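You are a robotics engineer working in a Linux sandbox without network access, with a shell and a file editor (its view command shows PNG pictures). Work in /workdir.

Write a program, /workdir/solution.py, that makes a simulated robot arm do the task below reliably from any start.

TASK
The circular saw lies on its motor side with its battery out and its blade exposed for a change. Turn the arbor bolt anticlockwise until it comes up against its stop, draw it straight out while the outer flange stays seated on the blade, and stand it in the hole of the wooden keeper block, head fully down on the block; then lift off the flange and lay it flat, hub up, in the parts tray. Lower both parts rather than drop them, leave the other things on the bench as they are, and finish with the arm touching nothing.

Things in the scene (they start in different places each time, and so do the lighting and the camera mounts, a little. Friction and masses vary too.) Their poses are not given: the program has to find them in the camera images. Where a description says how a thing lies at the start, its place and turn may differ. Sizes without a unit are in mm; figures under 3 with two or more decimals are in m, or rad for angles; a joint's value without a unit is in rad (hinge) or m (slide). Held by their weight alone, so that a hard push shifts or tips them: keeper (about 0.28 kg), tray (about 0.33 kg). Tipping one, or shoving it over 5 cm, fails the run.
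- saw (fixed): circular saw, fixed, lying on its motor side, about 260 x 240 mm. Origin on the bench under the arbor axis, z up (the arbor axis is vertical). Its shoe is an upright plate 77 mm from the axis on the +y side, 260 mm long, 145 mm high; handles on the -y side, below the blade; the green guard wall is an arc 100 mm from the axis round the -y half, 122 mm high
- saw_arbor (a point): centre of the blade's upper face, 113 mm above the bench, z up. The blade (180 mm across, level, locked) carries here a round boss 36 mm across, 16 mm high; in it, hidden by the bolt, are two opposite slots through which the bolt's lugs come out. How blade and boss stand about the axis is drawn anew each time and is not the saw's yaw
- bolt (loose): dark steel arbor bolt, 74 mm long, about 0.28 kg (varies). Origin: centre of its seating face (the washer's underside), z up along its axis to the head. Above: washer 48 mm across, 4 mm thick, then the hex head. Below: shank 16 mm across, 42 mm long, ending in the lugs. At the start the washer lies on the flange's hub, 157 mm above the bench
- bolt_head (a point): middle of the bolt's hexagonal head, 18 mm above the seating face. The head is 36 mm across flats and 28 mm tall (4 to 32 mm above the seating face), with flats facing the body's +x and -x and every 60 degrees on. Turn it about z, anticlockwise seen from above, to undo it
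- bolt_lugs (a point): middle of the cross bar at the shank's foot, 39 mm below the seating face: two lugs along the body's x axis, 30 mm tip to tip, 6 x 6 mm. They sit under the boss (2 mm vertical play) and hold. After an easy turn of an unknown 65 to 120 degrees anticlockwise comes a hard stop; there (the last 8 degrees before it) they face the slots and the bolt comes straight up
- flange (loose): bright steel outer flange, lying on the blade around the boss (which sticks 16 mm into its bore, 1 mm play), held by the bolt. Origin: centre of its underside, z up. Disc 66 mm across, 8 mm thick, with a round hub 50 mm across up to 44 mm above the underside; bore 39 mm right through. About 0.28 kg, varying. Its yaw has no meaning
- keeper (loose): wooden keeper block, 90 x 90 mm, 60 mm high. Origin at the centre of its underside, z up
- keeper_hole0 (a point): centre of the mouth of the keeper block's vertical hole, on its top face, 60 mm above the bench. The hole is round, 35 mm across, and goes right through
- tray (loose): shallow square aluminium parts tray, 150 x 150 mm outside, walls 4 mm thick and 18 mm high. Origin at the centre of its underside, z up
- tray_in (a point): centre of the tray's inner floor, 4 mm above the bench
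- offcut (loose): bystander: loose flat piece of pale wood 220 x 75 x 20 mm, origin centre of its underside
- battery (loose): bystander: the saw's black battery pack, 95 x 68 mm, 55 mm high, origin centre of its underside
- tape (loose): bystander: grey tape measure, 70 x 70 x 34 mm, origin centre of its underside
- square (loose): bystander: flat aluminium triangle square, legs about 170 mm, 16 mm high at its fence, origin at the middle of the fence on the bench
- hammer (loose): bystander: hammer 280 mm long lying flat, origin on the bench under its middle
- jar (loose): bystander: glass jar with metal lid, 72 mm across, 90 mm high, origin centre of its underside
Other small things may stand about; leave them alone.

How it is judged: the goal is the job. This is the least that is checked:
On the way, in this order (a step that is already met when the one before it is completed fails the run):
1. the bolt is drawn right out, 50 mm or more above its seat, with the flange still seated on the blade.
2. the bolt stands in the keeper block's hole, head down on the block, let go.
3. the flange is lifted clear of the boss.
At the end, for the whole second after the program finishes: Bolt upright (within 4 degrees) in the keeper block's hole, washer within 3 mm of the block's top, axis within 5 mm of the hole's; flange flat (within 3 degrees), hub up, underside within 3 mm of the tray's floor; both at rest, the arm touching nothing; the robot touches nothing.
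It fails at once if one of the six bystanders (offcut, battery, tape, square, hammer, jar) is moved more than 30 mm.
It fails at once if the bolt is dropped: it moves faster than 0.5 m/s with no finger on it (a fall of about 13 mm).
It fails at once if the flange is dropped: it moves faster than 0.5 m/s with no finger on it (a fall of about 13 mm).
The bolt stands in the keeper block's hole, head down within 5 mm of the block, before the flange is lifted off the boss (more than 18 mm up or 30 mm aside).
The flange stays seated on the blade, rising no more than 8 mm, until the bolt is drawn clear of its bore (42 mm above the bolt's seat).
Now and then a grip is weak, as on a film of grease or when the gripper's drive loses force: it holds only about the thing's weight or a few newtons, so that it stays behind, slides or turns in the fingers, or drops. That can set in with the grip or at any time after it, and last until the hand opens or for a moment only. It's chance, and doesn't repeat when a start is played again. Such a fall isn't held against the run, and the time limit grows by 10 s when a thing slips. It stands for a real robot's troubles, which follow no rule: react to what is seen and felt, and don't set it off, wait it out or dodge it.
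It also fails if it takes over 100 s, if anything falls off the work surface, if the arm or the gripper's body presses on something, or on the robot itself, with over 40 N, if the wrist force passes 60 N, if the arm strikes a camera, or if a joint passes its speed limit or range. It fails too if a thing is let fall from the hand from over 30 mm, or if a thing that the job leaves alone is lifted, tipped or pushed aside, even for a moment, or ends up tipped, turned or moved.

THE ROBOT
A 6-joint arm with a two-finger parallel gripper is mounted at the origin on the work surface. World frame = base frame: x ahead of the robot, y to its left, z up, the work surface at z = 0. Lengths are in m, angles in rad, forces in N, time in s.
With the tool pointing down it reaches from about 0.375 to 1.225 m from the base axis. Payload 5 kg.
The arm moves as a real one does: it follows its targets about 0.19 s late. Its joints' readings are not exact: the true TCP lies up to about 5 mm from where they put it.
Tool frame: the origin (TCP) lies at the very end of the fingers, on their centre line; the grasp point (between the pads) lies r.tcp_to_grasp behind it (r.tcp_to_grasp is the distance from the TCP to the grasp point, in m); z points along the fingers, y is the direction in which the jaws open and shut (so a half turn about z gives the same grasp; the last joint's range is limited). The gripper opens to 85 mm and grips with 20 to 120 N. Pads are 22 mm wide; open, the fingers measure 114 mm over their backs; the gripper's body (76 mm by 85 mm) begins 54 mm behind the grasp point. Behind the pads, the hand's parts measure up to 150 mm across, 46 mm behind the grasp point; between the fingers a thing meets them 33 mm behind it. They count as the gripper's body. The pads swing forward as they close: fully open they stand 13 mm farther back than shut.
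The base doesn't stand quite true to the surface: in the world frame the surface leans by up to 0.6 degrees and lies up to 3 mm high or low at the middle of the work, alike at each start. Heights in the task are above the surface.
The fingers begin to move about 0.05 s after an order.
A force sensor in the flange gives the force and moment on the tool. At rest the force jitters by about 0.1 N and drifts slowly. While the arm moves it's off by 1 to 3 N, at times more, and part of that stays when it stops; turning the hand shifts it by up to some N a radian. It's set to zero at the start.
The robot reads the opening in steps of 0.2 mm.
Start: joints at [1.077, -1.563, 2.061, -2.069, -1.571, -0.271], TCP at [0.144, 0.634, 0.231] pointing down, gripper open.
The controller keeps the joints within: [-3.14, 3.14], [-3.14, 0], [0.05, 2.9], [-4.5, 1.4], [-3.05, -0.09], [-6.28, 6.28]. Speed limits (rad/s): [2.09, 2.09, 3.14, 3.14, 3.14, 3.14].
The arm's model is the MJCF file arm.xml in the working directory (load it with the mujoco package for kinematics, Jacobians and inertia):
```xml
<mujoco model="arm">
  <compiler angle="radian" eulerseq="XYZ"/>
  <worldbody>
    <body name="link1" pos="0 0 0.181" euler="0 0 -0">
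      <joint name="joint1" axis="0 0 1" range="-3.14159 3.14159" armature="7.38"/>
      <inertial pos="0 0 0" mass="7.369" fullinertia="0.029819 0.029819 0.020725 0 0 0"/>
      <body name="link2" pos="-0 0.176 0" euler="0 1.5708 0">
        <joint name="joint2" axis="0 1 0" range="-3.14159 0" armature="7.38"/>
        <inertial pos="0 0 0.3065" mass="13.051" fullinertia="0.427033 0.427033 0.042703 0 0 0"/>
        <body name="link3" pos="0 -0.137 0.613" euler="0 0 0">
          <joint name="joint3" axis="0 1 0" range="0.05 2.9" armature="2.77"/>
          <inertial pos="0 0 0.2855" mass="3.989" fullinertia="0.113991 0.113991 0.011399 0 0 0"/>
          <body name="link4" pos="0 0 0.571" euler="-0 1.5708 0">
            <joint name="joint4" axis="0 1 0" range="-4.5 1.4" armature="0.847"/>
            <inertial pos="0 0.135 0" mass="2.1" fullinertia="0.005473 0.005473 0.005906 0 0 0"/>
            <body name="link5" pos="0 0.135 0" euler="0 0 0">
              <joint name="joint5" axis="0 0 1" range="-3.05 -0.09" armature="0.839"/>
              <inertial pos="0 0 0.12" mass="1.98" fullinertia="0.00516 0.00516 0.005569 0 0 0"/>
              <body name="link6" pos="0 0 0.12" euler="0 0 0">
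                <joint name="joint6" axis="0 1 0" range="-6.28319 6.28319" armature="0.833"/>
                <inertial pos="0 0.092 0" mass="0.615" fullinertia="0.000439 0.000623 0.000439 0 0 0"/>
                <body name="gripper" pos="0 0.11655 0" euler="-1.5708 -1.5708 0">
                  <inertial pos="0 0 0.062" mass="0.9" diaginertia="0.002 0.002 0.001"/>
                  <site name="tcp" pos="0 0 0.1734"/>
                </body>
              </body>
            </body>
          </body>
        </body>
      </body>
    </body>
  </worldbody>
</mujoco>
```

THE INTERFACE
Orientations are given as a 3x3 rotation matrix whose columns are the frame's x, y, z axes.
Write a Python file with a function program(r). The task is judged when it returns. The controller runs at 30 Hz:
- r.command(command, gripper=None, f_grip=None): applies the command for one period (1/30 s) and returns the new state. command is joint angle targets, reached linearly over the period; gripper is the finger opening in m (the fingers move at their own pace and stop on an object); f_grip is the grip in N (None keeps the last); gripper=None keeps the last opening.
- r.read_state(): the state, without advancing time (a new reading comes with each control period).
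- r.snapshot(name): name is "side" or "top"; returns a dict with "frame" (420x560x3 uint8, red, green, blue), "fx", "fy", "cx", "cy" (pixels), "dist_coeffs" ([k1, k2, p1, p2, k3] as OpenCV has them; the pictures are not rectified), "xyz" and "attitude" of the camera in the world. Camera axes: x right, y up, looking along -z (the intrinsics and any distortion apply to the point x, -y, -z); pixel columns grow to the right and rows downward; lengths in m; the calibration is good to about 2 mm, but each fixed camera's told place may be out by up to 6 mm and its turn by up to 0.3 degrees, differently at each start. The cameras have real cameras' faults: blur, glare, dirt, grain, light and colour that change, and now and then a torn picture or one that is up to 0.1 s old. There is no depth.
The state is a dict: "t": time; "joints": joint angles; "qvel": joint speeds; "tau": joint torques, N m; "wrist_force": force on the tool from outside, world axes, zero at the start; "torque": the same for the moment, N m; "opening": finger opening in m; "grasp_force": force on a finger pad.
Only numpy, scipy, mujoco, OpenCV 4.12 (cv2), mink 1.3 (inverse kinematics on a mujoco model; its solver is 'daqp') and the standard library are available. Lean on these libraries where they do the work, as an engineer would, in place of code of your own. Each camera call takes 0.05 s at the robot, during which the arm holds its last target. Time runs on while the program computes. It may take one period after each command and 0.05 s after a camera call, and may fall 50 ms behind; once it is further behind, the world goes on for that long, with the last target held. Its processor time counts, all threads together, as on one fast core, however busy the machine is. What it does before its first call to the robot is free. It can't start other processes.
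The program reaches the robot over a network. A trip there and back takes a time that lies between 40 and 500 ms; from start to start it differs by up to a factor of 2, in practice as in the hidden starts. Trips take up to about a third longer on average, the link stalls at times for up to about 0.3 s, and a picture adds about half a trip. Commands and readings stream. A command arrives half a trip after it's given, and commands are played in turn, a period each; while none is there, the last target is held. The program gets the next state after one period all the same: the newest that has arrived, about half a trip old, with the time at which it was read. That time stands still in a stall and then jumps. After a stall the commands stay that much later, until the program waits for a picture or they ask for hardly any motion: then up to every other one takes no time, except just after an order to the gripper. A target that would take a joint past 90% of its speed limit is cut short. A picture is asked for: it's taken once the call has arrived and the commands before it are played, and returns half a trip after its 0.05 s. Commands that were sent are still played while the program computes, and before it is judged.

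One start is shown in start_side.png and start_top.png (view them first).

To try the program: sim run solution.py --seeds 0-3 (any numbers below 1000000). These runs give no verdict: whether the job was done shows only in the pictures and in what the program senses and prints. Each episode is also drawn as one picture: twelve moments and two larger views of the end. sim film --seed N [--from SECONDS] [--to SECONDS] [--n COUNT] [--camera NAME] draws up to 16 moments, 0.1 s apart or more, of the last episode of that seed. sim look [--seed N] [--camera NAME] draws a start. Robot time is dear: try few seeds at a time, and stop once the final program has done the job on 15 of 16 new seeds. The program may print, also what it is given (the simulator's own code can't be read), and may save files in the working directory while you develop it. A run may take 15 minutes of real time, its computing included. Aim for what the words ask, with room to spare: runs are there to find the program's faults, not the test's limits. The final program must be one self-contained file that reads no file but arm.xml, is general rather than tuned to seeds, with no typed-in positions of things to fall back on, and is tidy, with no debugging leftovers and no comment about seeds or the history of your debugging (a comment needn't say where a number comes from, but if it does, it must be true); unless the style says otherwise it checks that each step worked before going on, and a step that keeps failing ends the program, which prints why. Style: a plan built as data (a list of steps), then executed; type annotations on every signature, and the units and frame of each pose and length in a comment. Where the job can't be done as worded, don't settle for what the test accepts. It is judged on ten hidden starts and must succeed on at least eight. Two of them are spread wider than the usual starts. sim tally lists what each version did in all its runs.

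View /workdir/start_side.png

View /workdir/start_top.png

```bash
cd /workdir; ls -la; sim --help; sim run --help; sim look --help; sim film --help; nproc; python -V
```

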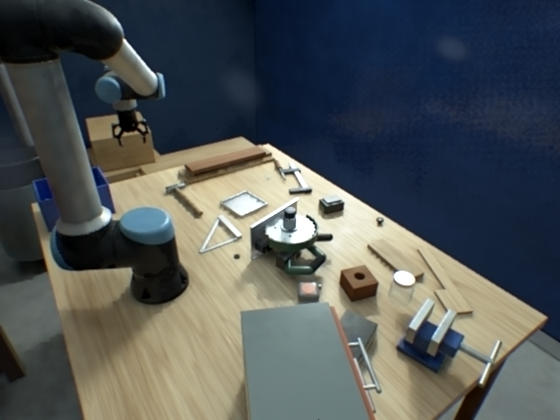

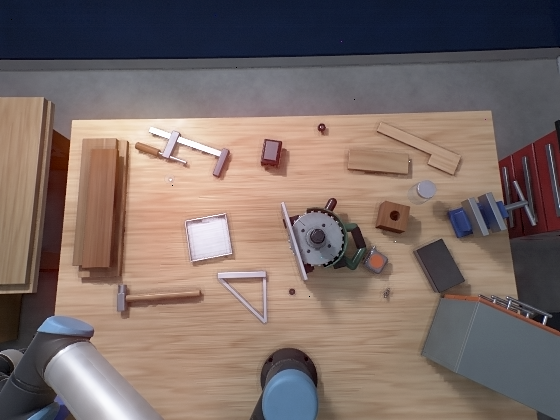

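```text
total 592
drwxr-xr-x  3 agent agent   4096 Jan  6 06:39 .
drwxr-xr-x 23 root  root    4096 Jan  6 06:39 ..
-rw-r--r--  1 agent agent   1916 Jan  1  1970 arm.xml
drwxr-xr-x  2 agent agent   4096 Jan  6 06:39 pics
-rw-r--r--  1 agent agent 290591 Jan  1  1970 start_side.png
-rw-r--r--  1 agent agent 295353 Jan  1  1970 start_top.png
usage: sim [-h] {run,look,film,tally} ...

positional arguments:
  {run,look,film,tally}

options:
  -h, --help            show this help message and exit
usage: sim run [-h] [--seeds SEEDS] [--film] program

positional arguments:
  program

options:
  -h, --help     show this help message and exit
  --seeds SEEDS
  --film
usage: sim look [-h] [--seed SEED] [--camera CAMERA]

options:
  -h, --help       show this help message and exit
  --seed SEED
  --camera CAMERA
usage: sim film [-h] [--seed SEED] [--from START] [--to STOP] [--n N]
                [--camera CAMERA]

options:
  -h, --help       show this help message and exit
  --seed SEED
  --from START
  --to STOP
  --n N
  --camera CAMERA
4
Python 3.13.15
```

```bash
cd /workdir; mkdir -p data; cat > grab.py <<'E'
import pickle, time, os, numpy as np
def program(r):
    s=r.read_state(); print(s, r.tcp_to_grasp, [a for a in dir(r) if a[0]!='_'])
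    out={}
    for n in ("top","side"):
        out[n]=[r.snapshot(n) for _ in range(4)]
        print({k:v for k,v in out[n][0].items() if k!='frame'}, r.read_state()['t'])
    k=len(os.listdir('data'))
    pickle.dump(out,open(f'data/g{time.time_ns()}.pkl','wb'))
E
time sim run grab.py --seeds 0-1; ls -la data pics; sim look --seed 2; sim tally
```

```text
seed 0: ran (2.88 s)
  peaks (forces smoothed over 0.04 s; joint_speed as a share of its limit): {'wrist_N': 0.02, 'joint_speed': 0.0}
  printed:
    {'t': 0.0, 'joints': array([ 1.07699613, -1.56330199,  2.06120729, -2.06879863, -1.57080097,
           -0.27101003]), 'qvel': array([ 8.82982357e-04, -2.94919403e-04, -1.61401741e-03, -9.54470906e-05,
           -7.63062456e-04,  3.44810064e-05]), 'tau': array([-5.18320051e-01, -4.17221581e+01, -4.14810661e+01, -4.12284165e+00,
           -3.12829523e-02,  5.31885525e-03]), 'wrist_force': array([0., 0., 0.]), 'torque': array([-6.20789765e-05, -8.73471032e-04,  5.28371711e-04]), 'grasp_force': 0.0, 'opening': 0.085444} 0.0187 ['MotionError', 'command', 'read_state', 'snapshot', 'tcp_to_grasp']
    {'fx': 346.9375, 'fy': 346.9375, 'cx': 280.8125, 'cy': 219.0375, 'dist_coeffs': array([0.0362, 0.    , 0.    , 0.    , 0.    ]), 'xyz': array([0.34174524, 0.01005399, 1.25344198]), 'attitude': array([[-0.00729294,  0.98914322, -0.14677362],
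           [-0.99997032, -0.0068491 ,  0.00352909],
           [ 0.00248551,  0.146795  ,  0.98916381]])} 0.7333
    {'fx': 381.5233333333333, 'fy': 381.5233333333333, 'cx': 279.5, 'cy': 209.5, 'dist_coeffs': array([-0.05,  0.06,  0.  ,  0.  ,  0.  ]), 'xyz': array([-0.20733491, -1.00614118,  0.88222587]), 'attitude': array([[ 8.15865266e-01,  3.01994736e-01, -4.93115653e-01],
           [-5.78242047e-01,  4.26027906e-01, -6.95799079e-01],
           [-4.66301599e-05,  8.52818505e-01,  5.22207425e-01]])} 1.525
seed 1: ran (2.95 s)
  peaks (forces smoothed over 0.04 s; joint_speed as a share of its limit): {'wrist_N': 0.02, 'joint_speed': 0.0}
  printed:
    {'t': 0.0, 'joints': array([ 1.0770008 , -1.5632977 ,  2.06120077, -2.06880328, -1.57079965,
           -0.27099766]), 'qvel': array([-5.31205773e-05,  3.64967880e-04, -1.41436279e-03,  4.11604155e-04,
            1.84181981e-03,  1.21562794e-03]), 'tau': array([-5.15476002e-01, -4.17393561e+01, -4.14745750e+01, -4.12089396e+00,
           -1.67903112e-02,  1.22859976e-02]), 'wrist_force': array([0., 0., 0.]), 'torque': array([0.01012403, 0.00674896, 0.00381484]), 'grasp_force': 0.0, 'opening': 0.085444} 0.0187 ['MotionError', 'command', 'read_state', 'snapshot', 'tcp_to_grasp']
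    {'fx': 346.9375, 'fy': 346.9375, 'cx': 280.8125, 'cy': 219.0375, 'dist_coeffs': array([0.0362, 0.    , 0.    , 0.    , 0.    ]), 'xyz': array([0.32444732, 0.02063926, 1.2746663 ]), 'attitude': array([[-1.99564803e-02,  9.87651120e-01, -1.55393062e-01],
           [-9.99795448e-01, -2.02247514e-02, -1.45438844e-04],
           [-3.28642889e-03,  1.55358374e-01,  9.87852709e-01]])} 0.775
    {'fx': 381.5233333333333, 'fy': 381.5233333333333, 'cx': 279.5, 'cy': 209.5, 'dist_coeffs': array([-0.05,  0.06,  0.  ,  0.  ,  0.  ]), 'xyz': array([-0.20762631, -0.9918036 ,  0.89663916]), 'attitude': array([[ 0.80410177,  0.33651358, -0.49008056],
           [-0.59370566,  0.41218474, -0.69109864],
           [-0.03056034,  0.84667724,  0.5312285 ]])} 1.6
2 run
data:
total 11040
drwxr-xr-x 2 agent agent    4096 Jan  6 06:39 .
drwxr-xr-x 4 agent agent    4096 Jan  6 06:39 ..
-rw-r--r-- 1 agent agent 5647678 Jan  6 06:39 g1799217586591193948.pkl
-rw-r--r-- 1 agent agent 5647678 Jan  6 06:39 g1799217586608581080.pkl

pics:
total 8
drwxr-xr-x 2 agent agent 4096 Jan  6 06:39 .
drwxr-xr-x 4 agent agent 4096 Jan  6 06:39 ..
picture: /workdir/pics/look_1.png
version 1, grab.py: 2 runs, on seeds 0-1; peak wrist force 0 N, highest fall 0 mm, largest shift of a thing to be left alone 0 mm
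The program as it stands hasn't run.

real	0m5.918s
user	0m0.024s
sys	0m0.004s
```

```bash
cd /workdir; sed -i '/print/d' grab.py; cat grab.py; sim run grab.py --seeds 2-23 | grep -c ran; cat > common.py <<'E'
import pickle,glob,numpy as np,cv2
def load(): return [pickle.load(open(f,'rb')) for f in sorted(glob.glob('data/g*.pkl'))]
E
python - <<'E'
from common import *
D=load();print(len(D))
for n in('top','side'):
  for k in range(2):
    ims=[d[n][0]['frame'] for d in D[k*12:k*12+12]]
    cv2.imwrite(f'pics/m_{n}{k}.png',np.vstack([np.hstack(ims[i:i+3]) for i in range(0,12,3)])[...,::-1])
E
```

View /workdir/pics/m_top0.png

View /workdir/pics/m_side0.png

```text
import pickle, time, os, numpy as np
def program(r):
    out={}
    for n in ("top","side"):
        out[n]=[r.snapshot(n) for _ in range(4)]
    k=len(os.listdir('data'))
    pickle.dump(out,open(f'data/g{time.time_ns()}.pkl','wb'))
22
24
```

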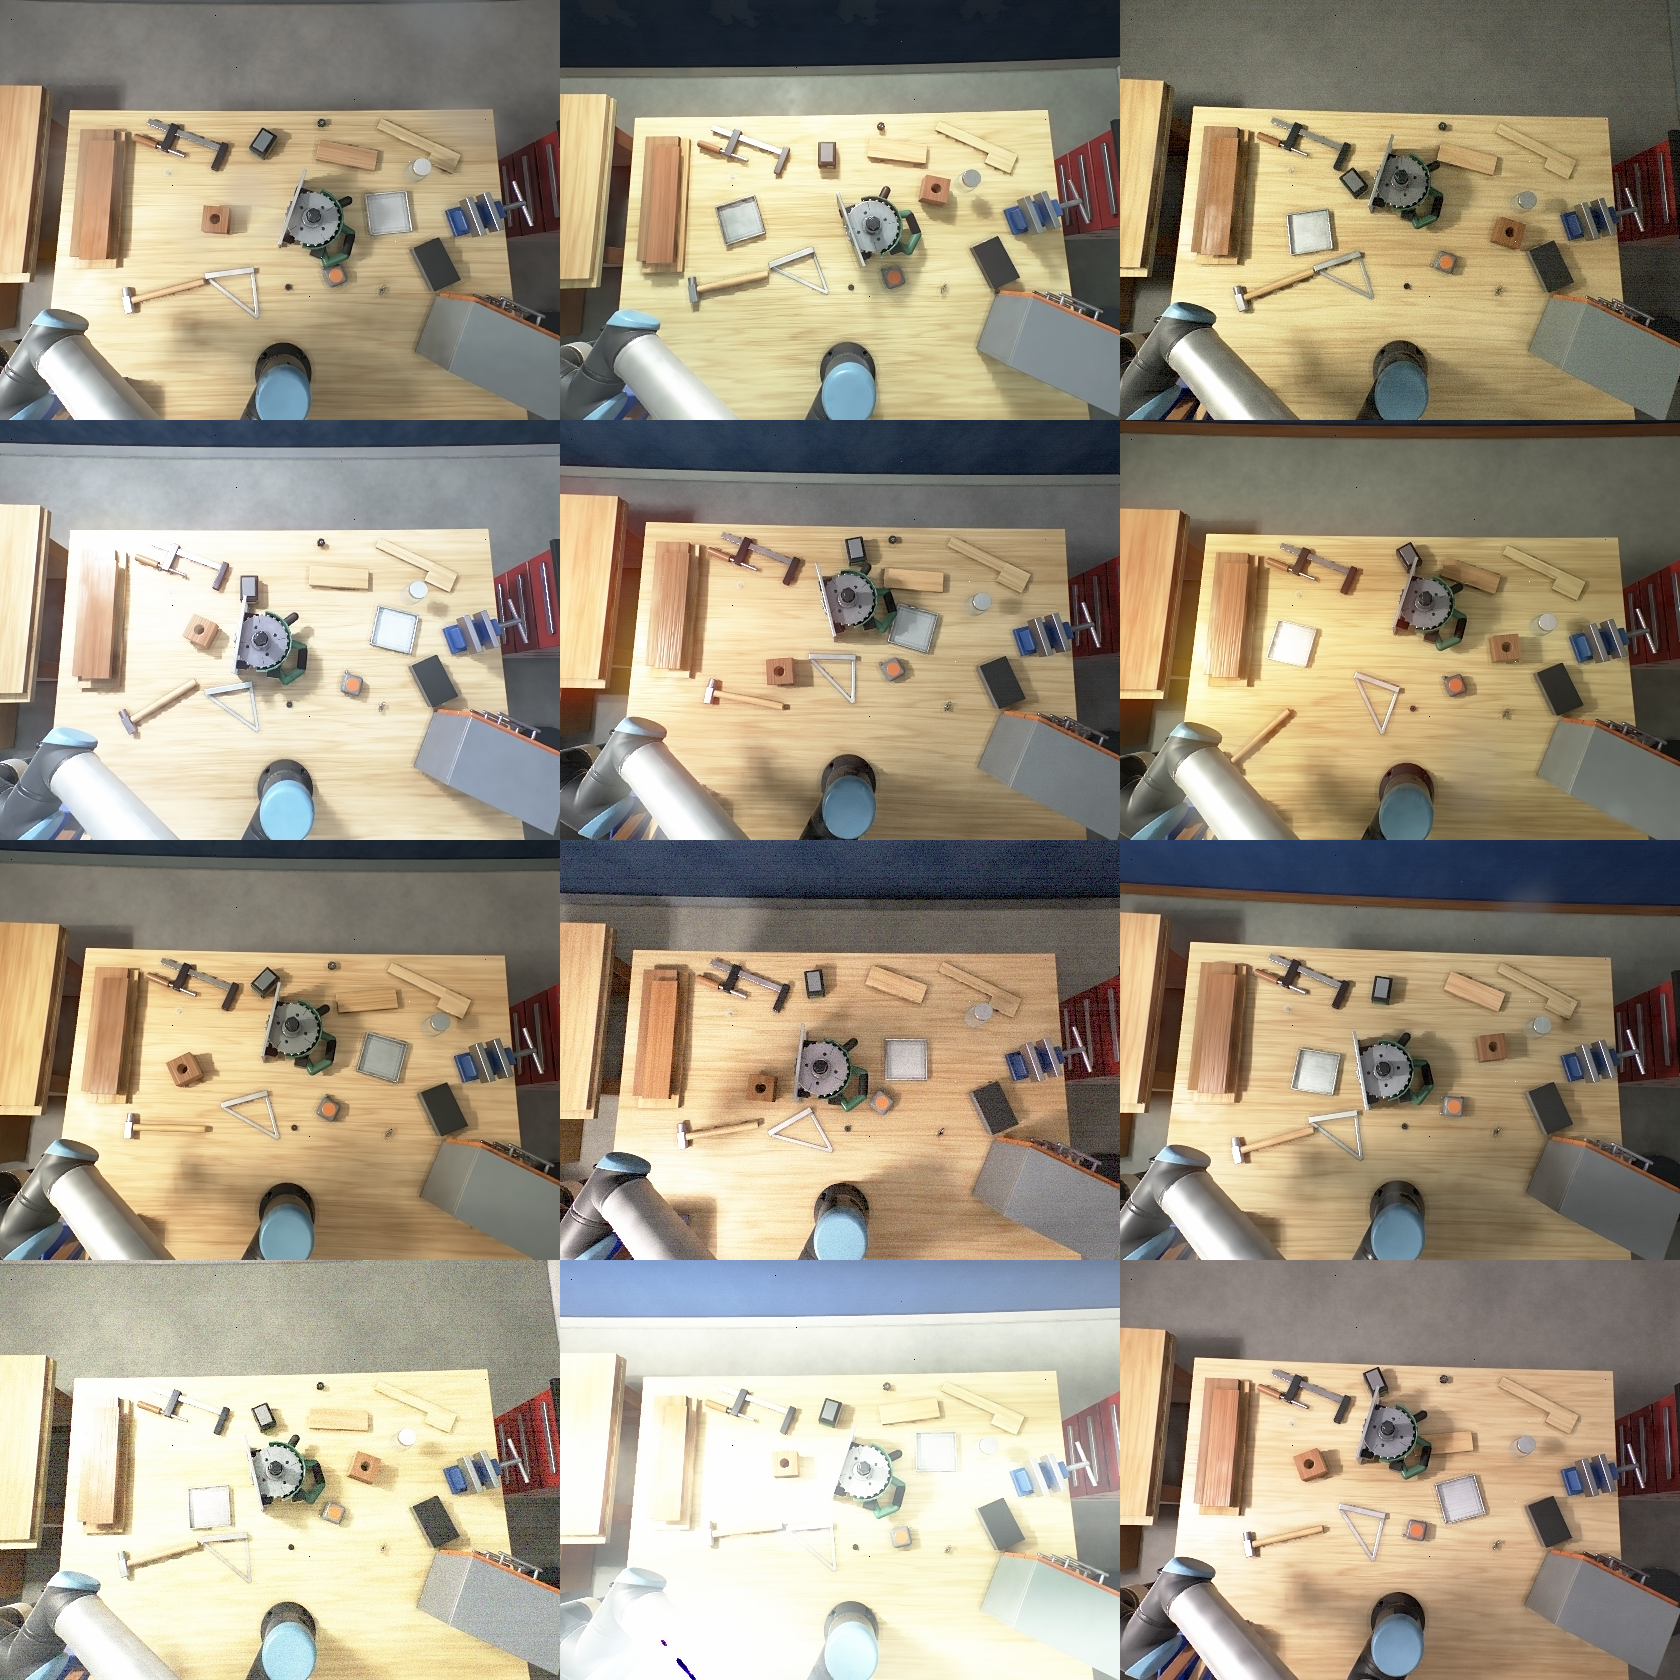

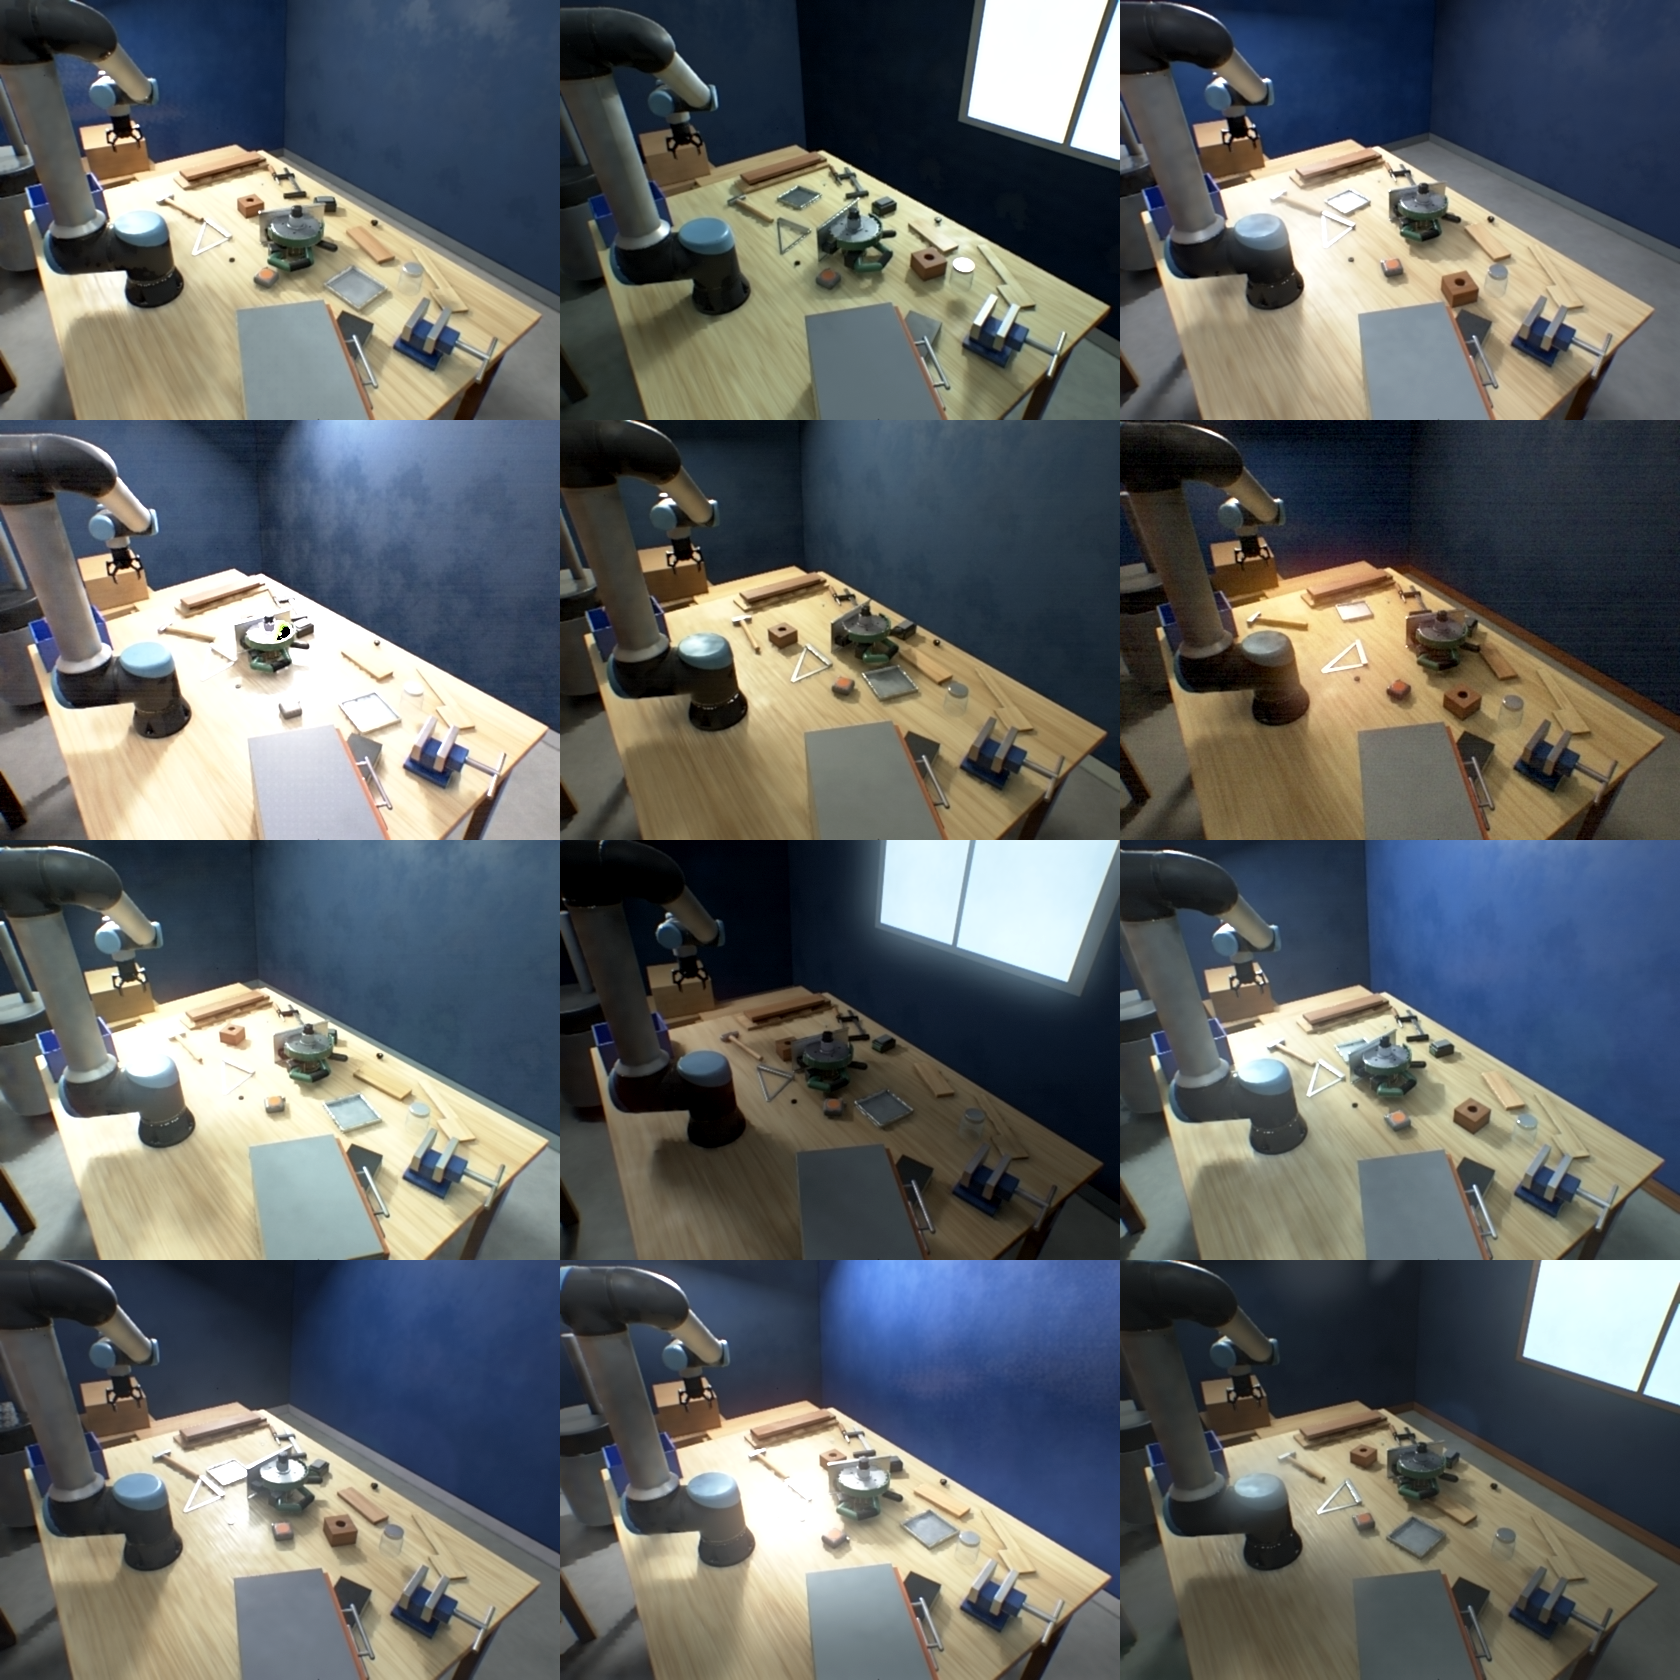

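View /workdir/pics/m_top1.png

```bash
cd /workdir; cat >> common.py <<'E'
def project(c,P):
    p=(np.asarray(P)-c['xyz'])@c['attitude']
    x=p[...,0]/-p[...,2]; y=p[...,1]/p[...,2]
    k=c['dist_coeffs']; r2=x*x+y*y; f=1+k[0]*r2+k[1]*r2**2+k[4]*r2**3
    return np.stack([c['fx']*x*f+c['cx'],c['fy']*y*f+c['cy']],-1)
def ortho(c,img,z,x0,x1,y0,y1,res):
    X,Y=np.meshgrid(np.arange(x1,x0,-res),np.arange(y1,y0,-res),indexing='ij')
    uv=project(c,np.stack([X,Y,np.full_like(X,z)],-1)).astype(np.float32)
    return cv2.remap(img,uv[...,0],uv[...,1],cv2.INTER_CUBIC)
def mean(d,n): return np.mean([s['frame'] for s in d[n]],0).astype(np.float32)
def mont(ims,w,f):
    ims=list(ims)
    while len(ims)%w: ims.append(np.zeros_like(ims[0]))
    cv2.imwrite(f,np.clip(np.vstack([np.hstack(ims[i:i+w]) for i in range(0,len(ims),w)]),0,255).astype(np.uint8)[...,::-1])
E
python - <<'E'
from common import *
D=load()
mont([ortho(D[i]['top'][0],mean(D[i],'top'),0.06,0.3,0.9,-0.6,0.55,0.0012) for i in (0,4,7,9,10,3)],2,'pics/o.png')
for d in D: print(d['top'][0]['xyz'].round(3),[np.abs(s['frame']-mean(d,'top')).mean().round(1) for s in d['top']],[s['frame'].mean().round(1) for s in d['top']])
E
```

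View /workdir/pics/o.png

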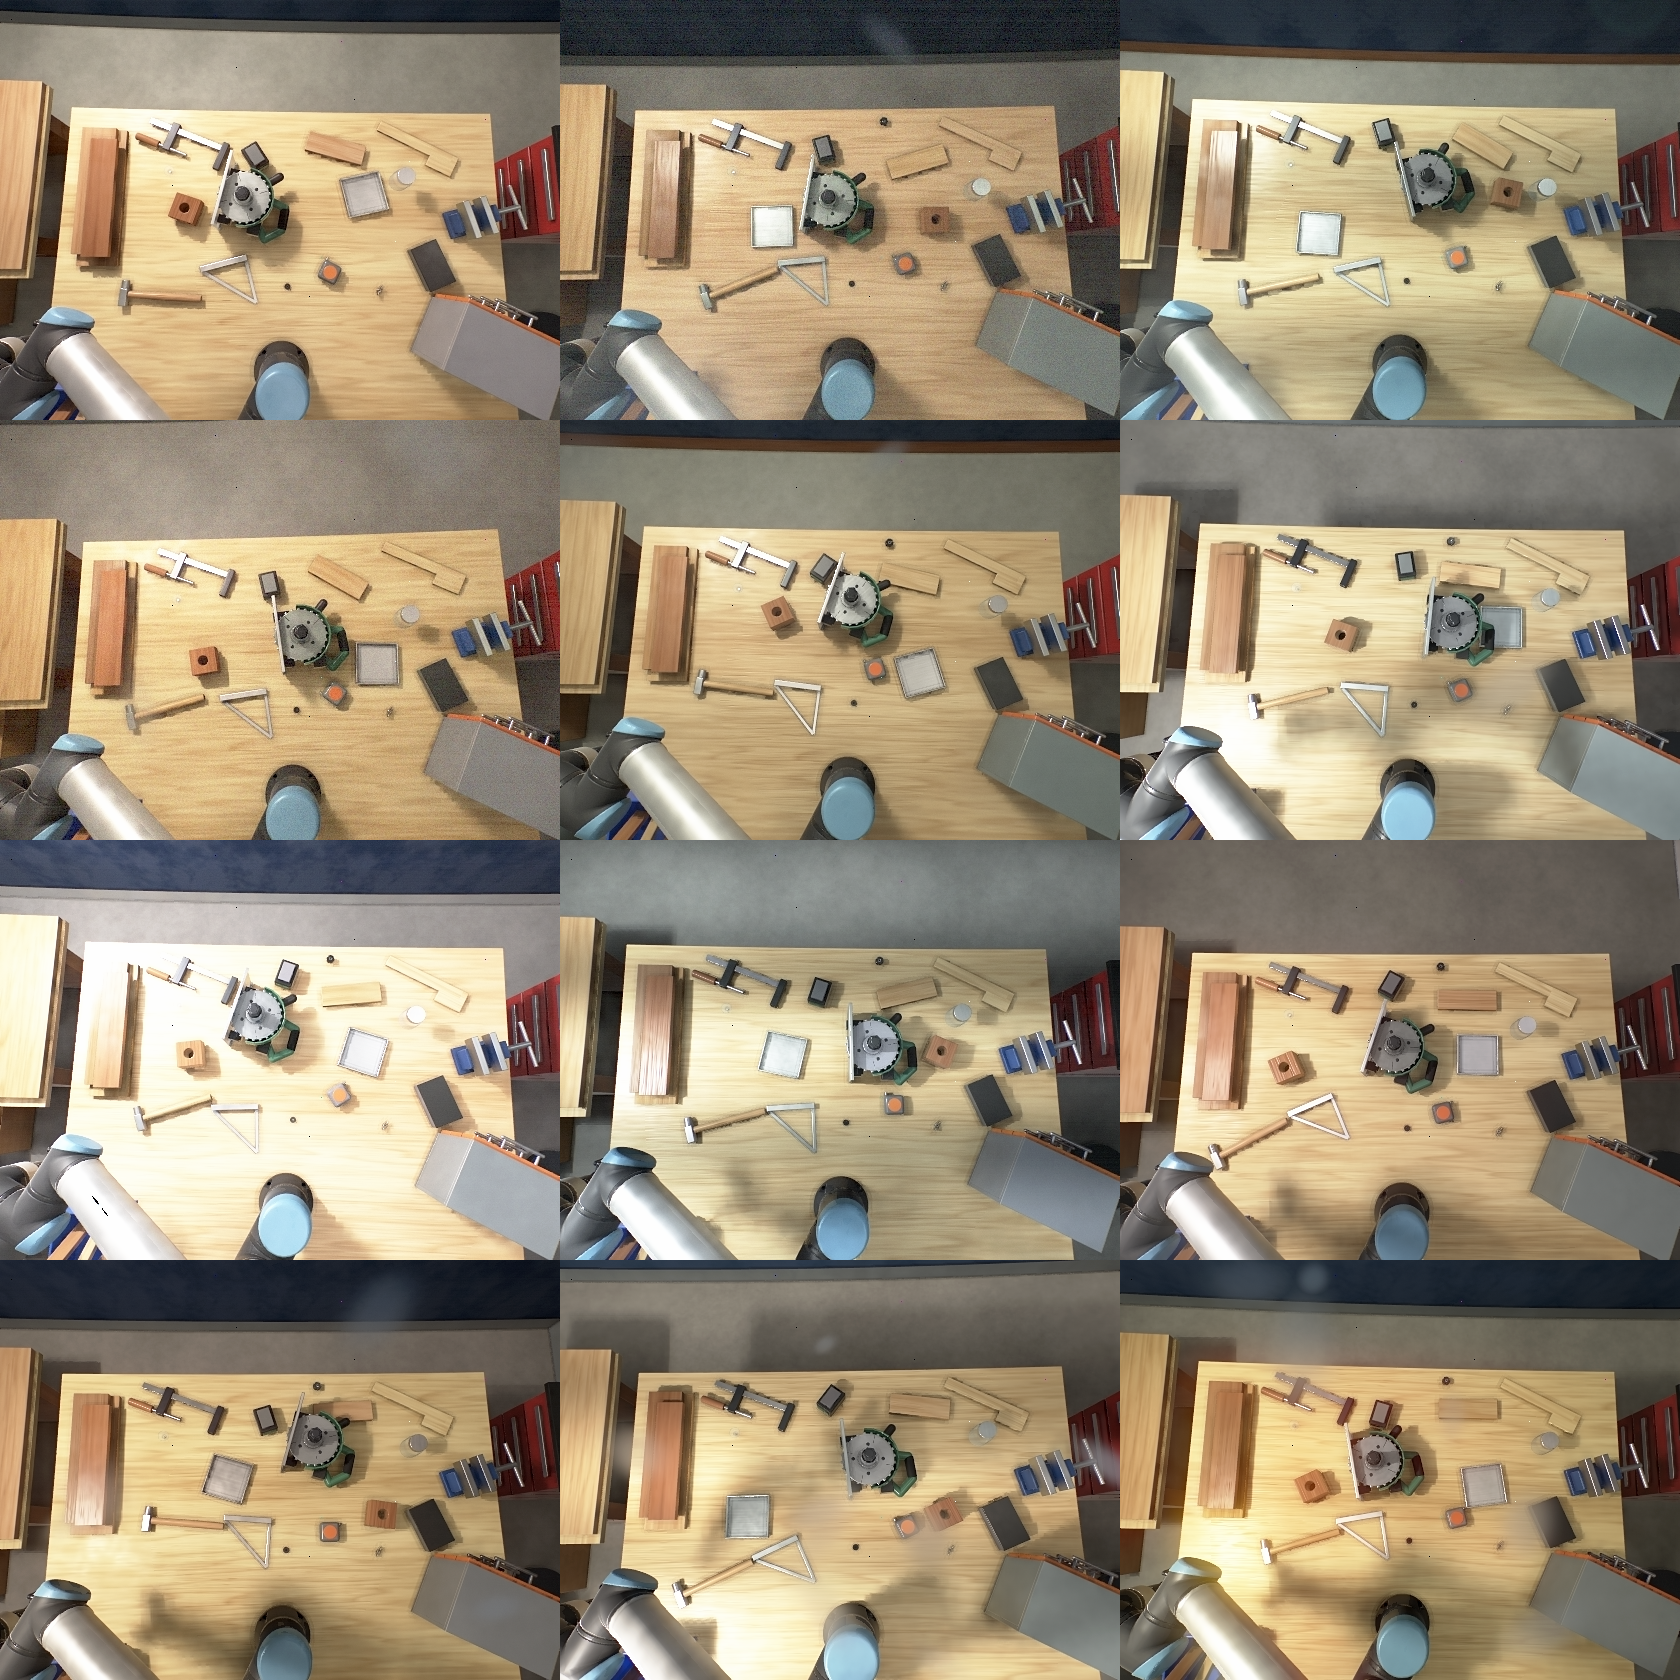

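```text
[0.342 0.01  1.253] [np.float32(4.3), np.float32(12.8), np.float32(4.3), np.float32(4.3)] [np.float64(139.5), np.float64(122.5), np.float64(139.5), np.float64(139.5)]
[0.324 0.021 1.275] [np.float32(0.7), np.float32(4.3), np.float32(9.0), np.float32(5.1)] [np.float64(143.1), np.float64(147.9), np.float64(134.5), np.float64(148.7)]
[0.336 0.038 1.28 ] [np.float32(4.3), np.float32(4.4), np.float32(5.8), np.float32(5.0)] [np.float64(124.0), np.float64(125.0), np.float64(119.1), np.float64(126.6)]
[0.334 0.032 1.266] [np.float32(8.1), np.float32(4.3), np.float32(0.6), np.float32(4.3)] [np.float64(179.4), np.float64(167.0), np.float64(171.8), np.float64(167.0)]
[0.349 0.021 1.281] [np.float32(3.3), np.float32(3.5), np.float32(2.2), np.float32(4.6)] [np.float64(130.2), np.float64(130.4), np.float64(125.1), np.float64(122.6)]
[0.326 0.008 1.278] [np.float32(2.2), np.float32(1.9), np.float32(4.8), np.float32(1.6)] [np.float64(126.2), np.float64(125.1), np.float64(119.2), np.float64(125.7)]
[0.321 0.011 1.259] [np.float32(0.6), np.float32(2.6), np.float32(2.2), np.float32(5.3)] [np.float64(132.8), np.float64(130.6), np.float64(131.1), np.float64(138.6)]
[0.362 0.006 1.268] [np.float32(5.9), np.float32(7.1), np.float32(6.1), np.float32(6.0)] [np.float64(133.9), np.float64(138.6), np.float64(132.4), np.float64(132.2)]
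[0.356 0.029 1.27 ] [np.float32(5.4), np.float32(4.9), np.float32(5.4), np.float32(5.1)] [np.float64(114.7), np.float64(116.4), np.float64(118.7), np.float64(115.9)]
[0.335 0.02  1.279] [np.float32(5.0), np.float32(6.4), np.float32(5.0), np.float32(7.0)] [np.float64(191.0), np.float64(187.1), np.float64(191.3), np.float64(196.4)]
[0.332 0.013 1.285] [np.float32(10.1), np.float32(12.7), np.float32(14.3), np.float32(8.9)] [np.float64(220.2), np.float64(209.7), np.float64(205.3), np.float64(215.8)]
[0.361 0.011 1.285] [np.float32(1.7), np.float32(4.4), np.float32(1.7), np.float32(1.7)] [np.float64(144.6), np.float64(138.8), np.float64(144.6), np.float64(144.6)]
[0.344 0.027 1.268] [np.float32(1.2), np.float32(1.2), np.float32(2.7), np.float32(3.3)] [np.float64(143.5), np.float64(143.5), np.float64(141.3), np.float64(147.0)]
[0.359 0.018 1.281] [np.float32(4.7), np.float32(5.8), np.float32(4.7), np.float32(4.6)] [np.float64(122.4), np.float64(127.3), np.float64(122.5), np.float64(122.5)]
[0.356 0.02  1.272] [np.float32(13.3), np.float32(11.2), np.float32(15.7), np.float32(11.5)] [np.float64(133.0), np.float64(136.0), np.float64(158.1), np.float64(144.8)]
[ 0.335 -0.002  1.277] [np.float32(3.9), np.float32(9.3), np.float32(4.0), np.float32(7.1)] [np.float64(145.6), np.float64(155.5), np.float64(145.0), np.float64(140.0)]
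[0.332 0.025 1.28 ] [np.float32(6.5), np.float32(4.9), np.float32(3.8), np.float32(2.3)] [np.float64(126.2), np.float64(137.6), np.float64(136.6), np.float64(130.6)]
[0.362 0.032 1.264] [np.float32(3.1), np.float32(5.0), np.float32(12.5), np.float32(7.5)] [np.float64(149.5), np.float64(150.2), np.float64(134.8), np.float64(154.8)]
[0.345 0.003 1.278] [np.float32(0.8), np.float32(0.8), np.float32(0.8), np.float32(0.8)] [np.float64(179.8), np.float64(179.8), np.float64(179.8), np.float64(179.8)]
[0.357 0.037 1.281] [np.float32(11.6), np.float32(14.3), np.float32(25.2), np.float32(14.7)] [np.float64(139.5), np.float64(143.3), np.float64(131.5), np.float64(141.2)]
[0.358 0.013 1.273] [np.float32(1.7), np.float32(4.3), np.float32(7.8), np.float32(1.7)] [np.float64(127.7), np.float64(125.2), np.float64(137.2), np.float64(127.7)]
[0.356 0.037 1.264] [np.float32(8.3), np.float32(1.5), np.float32(8.6), np.float32(1.8)] [np.float64(116.1), np.float64(125.9), np.float64(133.1), np.float64(122.7)]
[0.329 0.008 1.252] [np.float32(9.4), np.float32(9.6), np.float32(16.6), np.float32(11.5)] [np.float64(134.4), np.float64(133.0), np.float64(128.3), np.float64(132.0)]
[0.347 0.024 1.287] [np.float32(0.3), np.float32(0.3), np.float32(0.3), np.float32(0.3)] [np.float64(120.4), np.float64(120.4), np.float64(120.4), np.float64(120.4)]
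```

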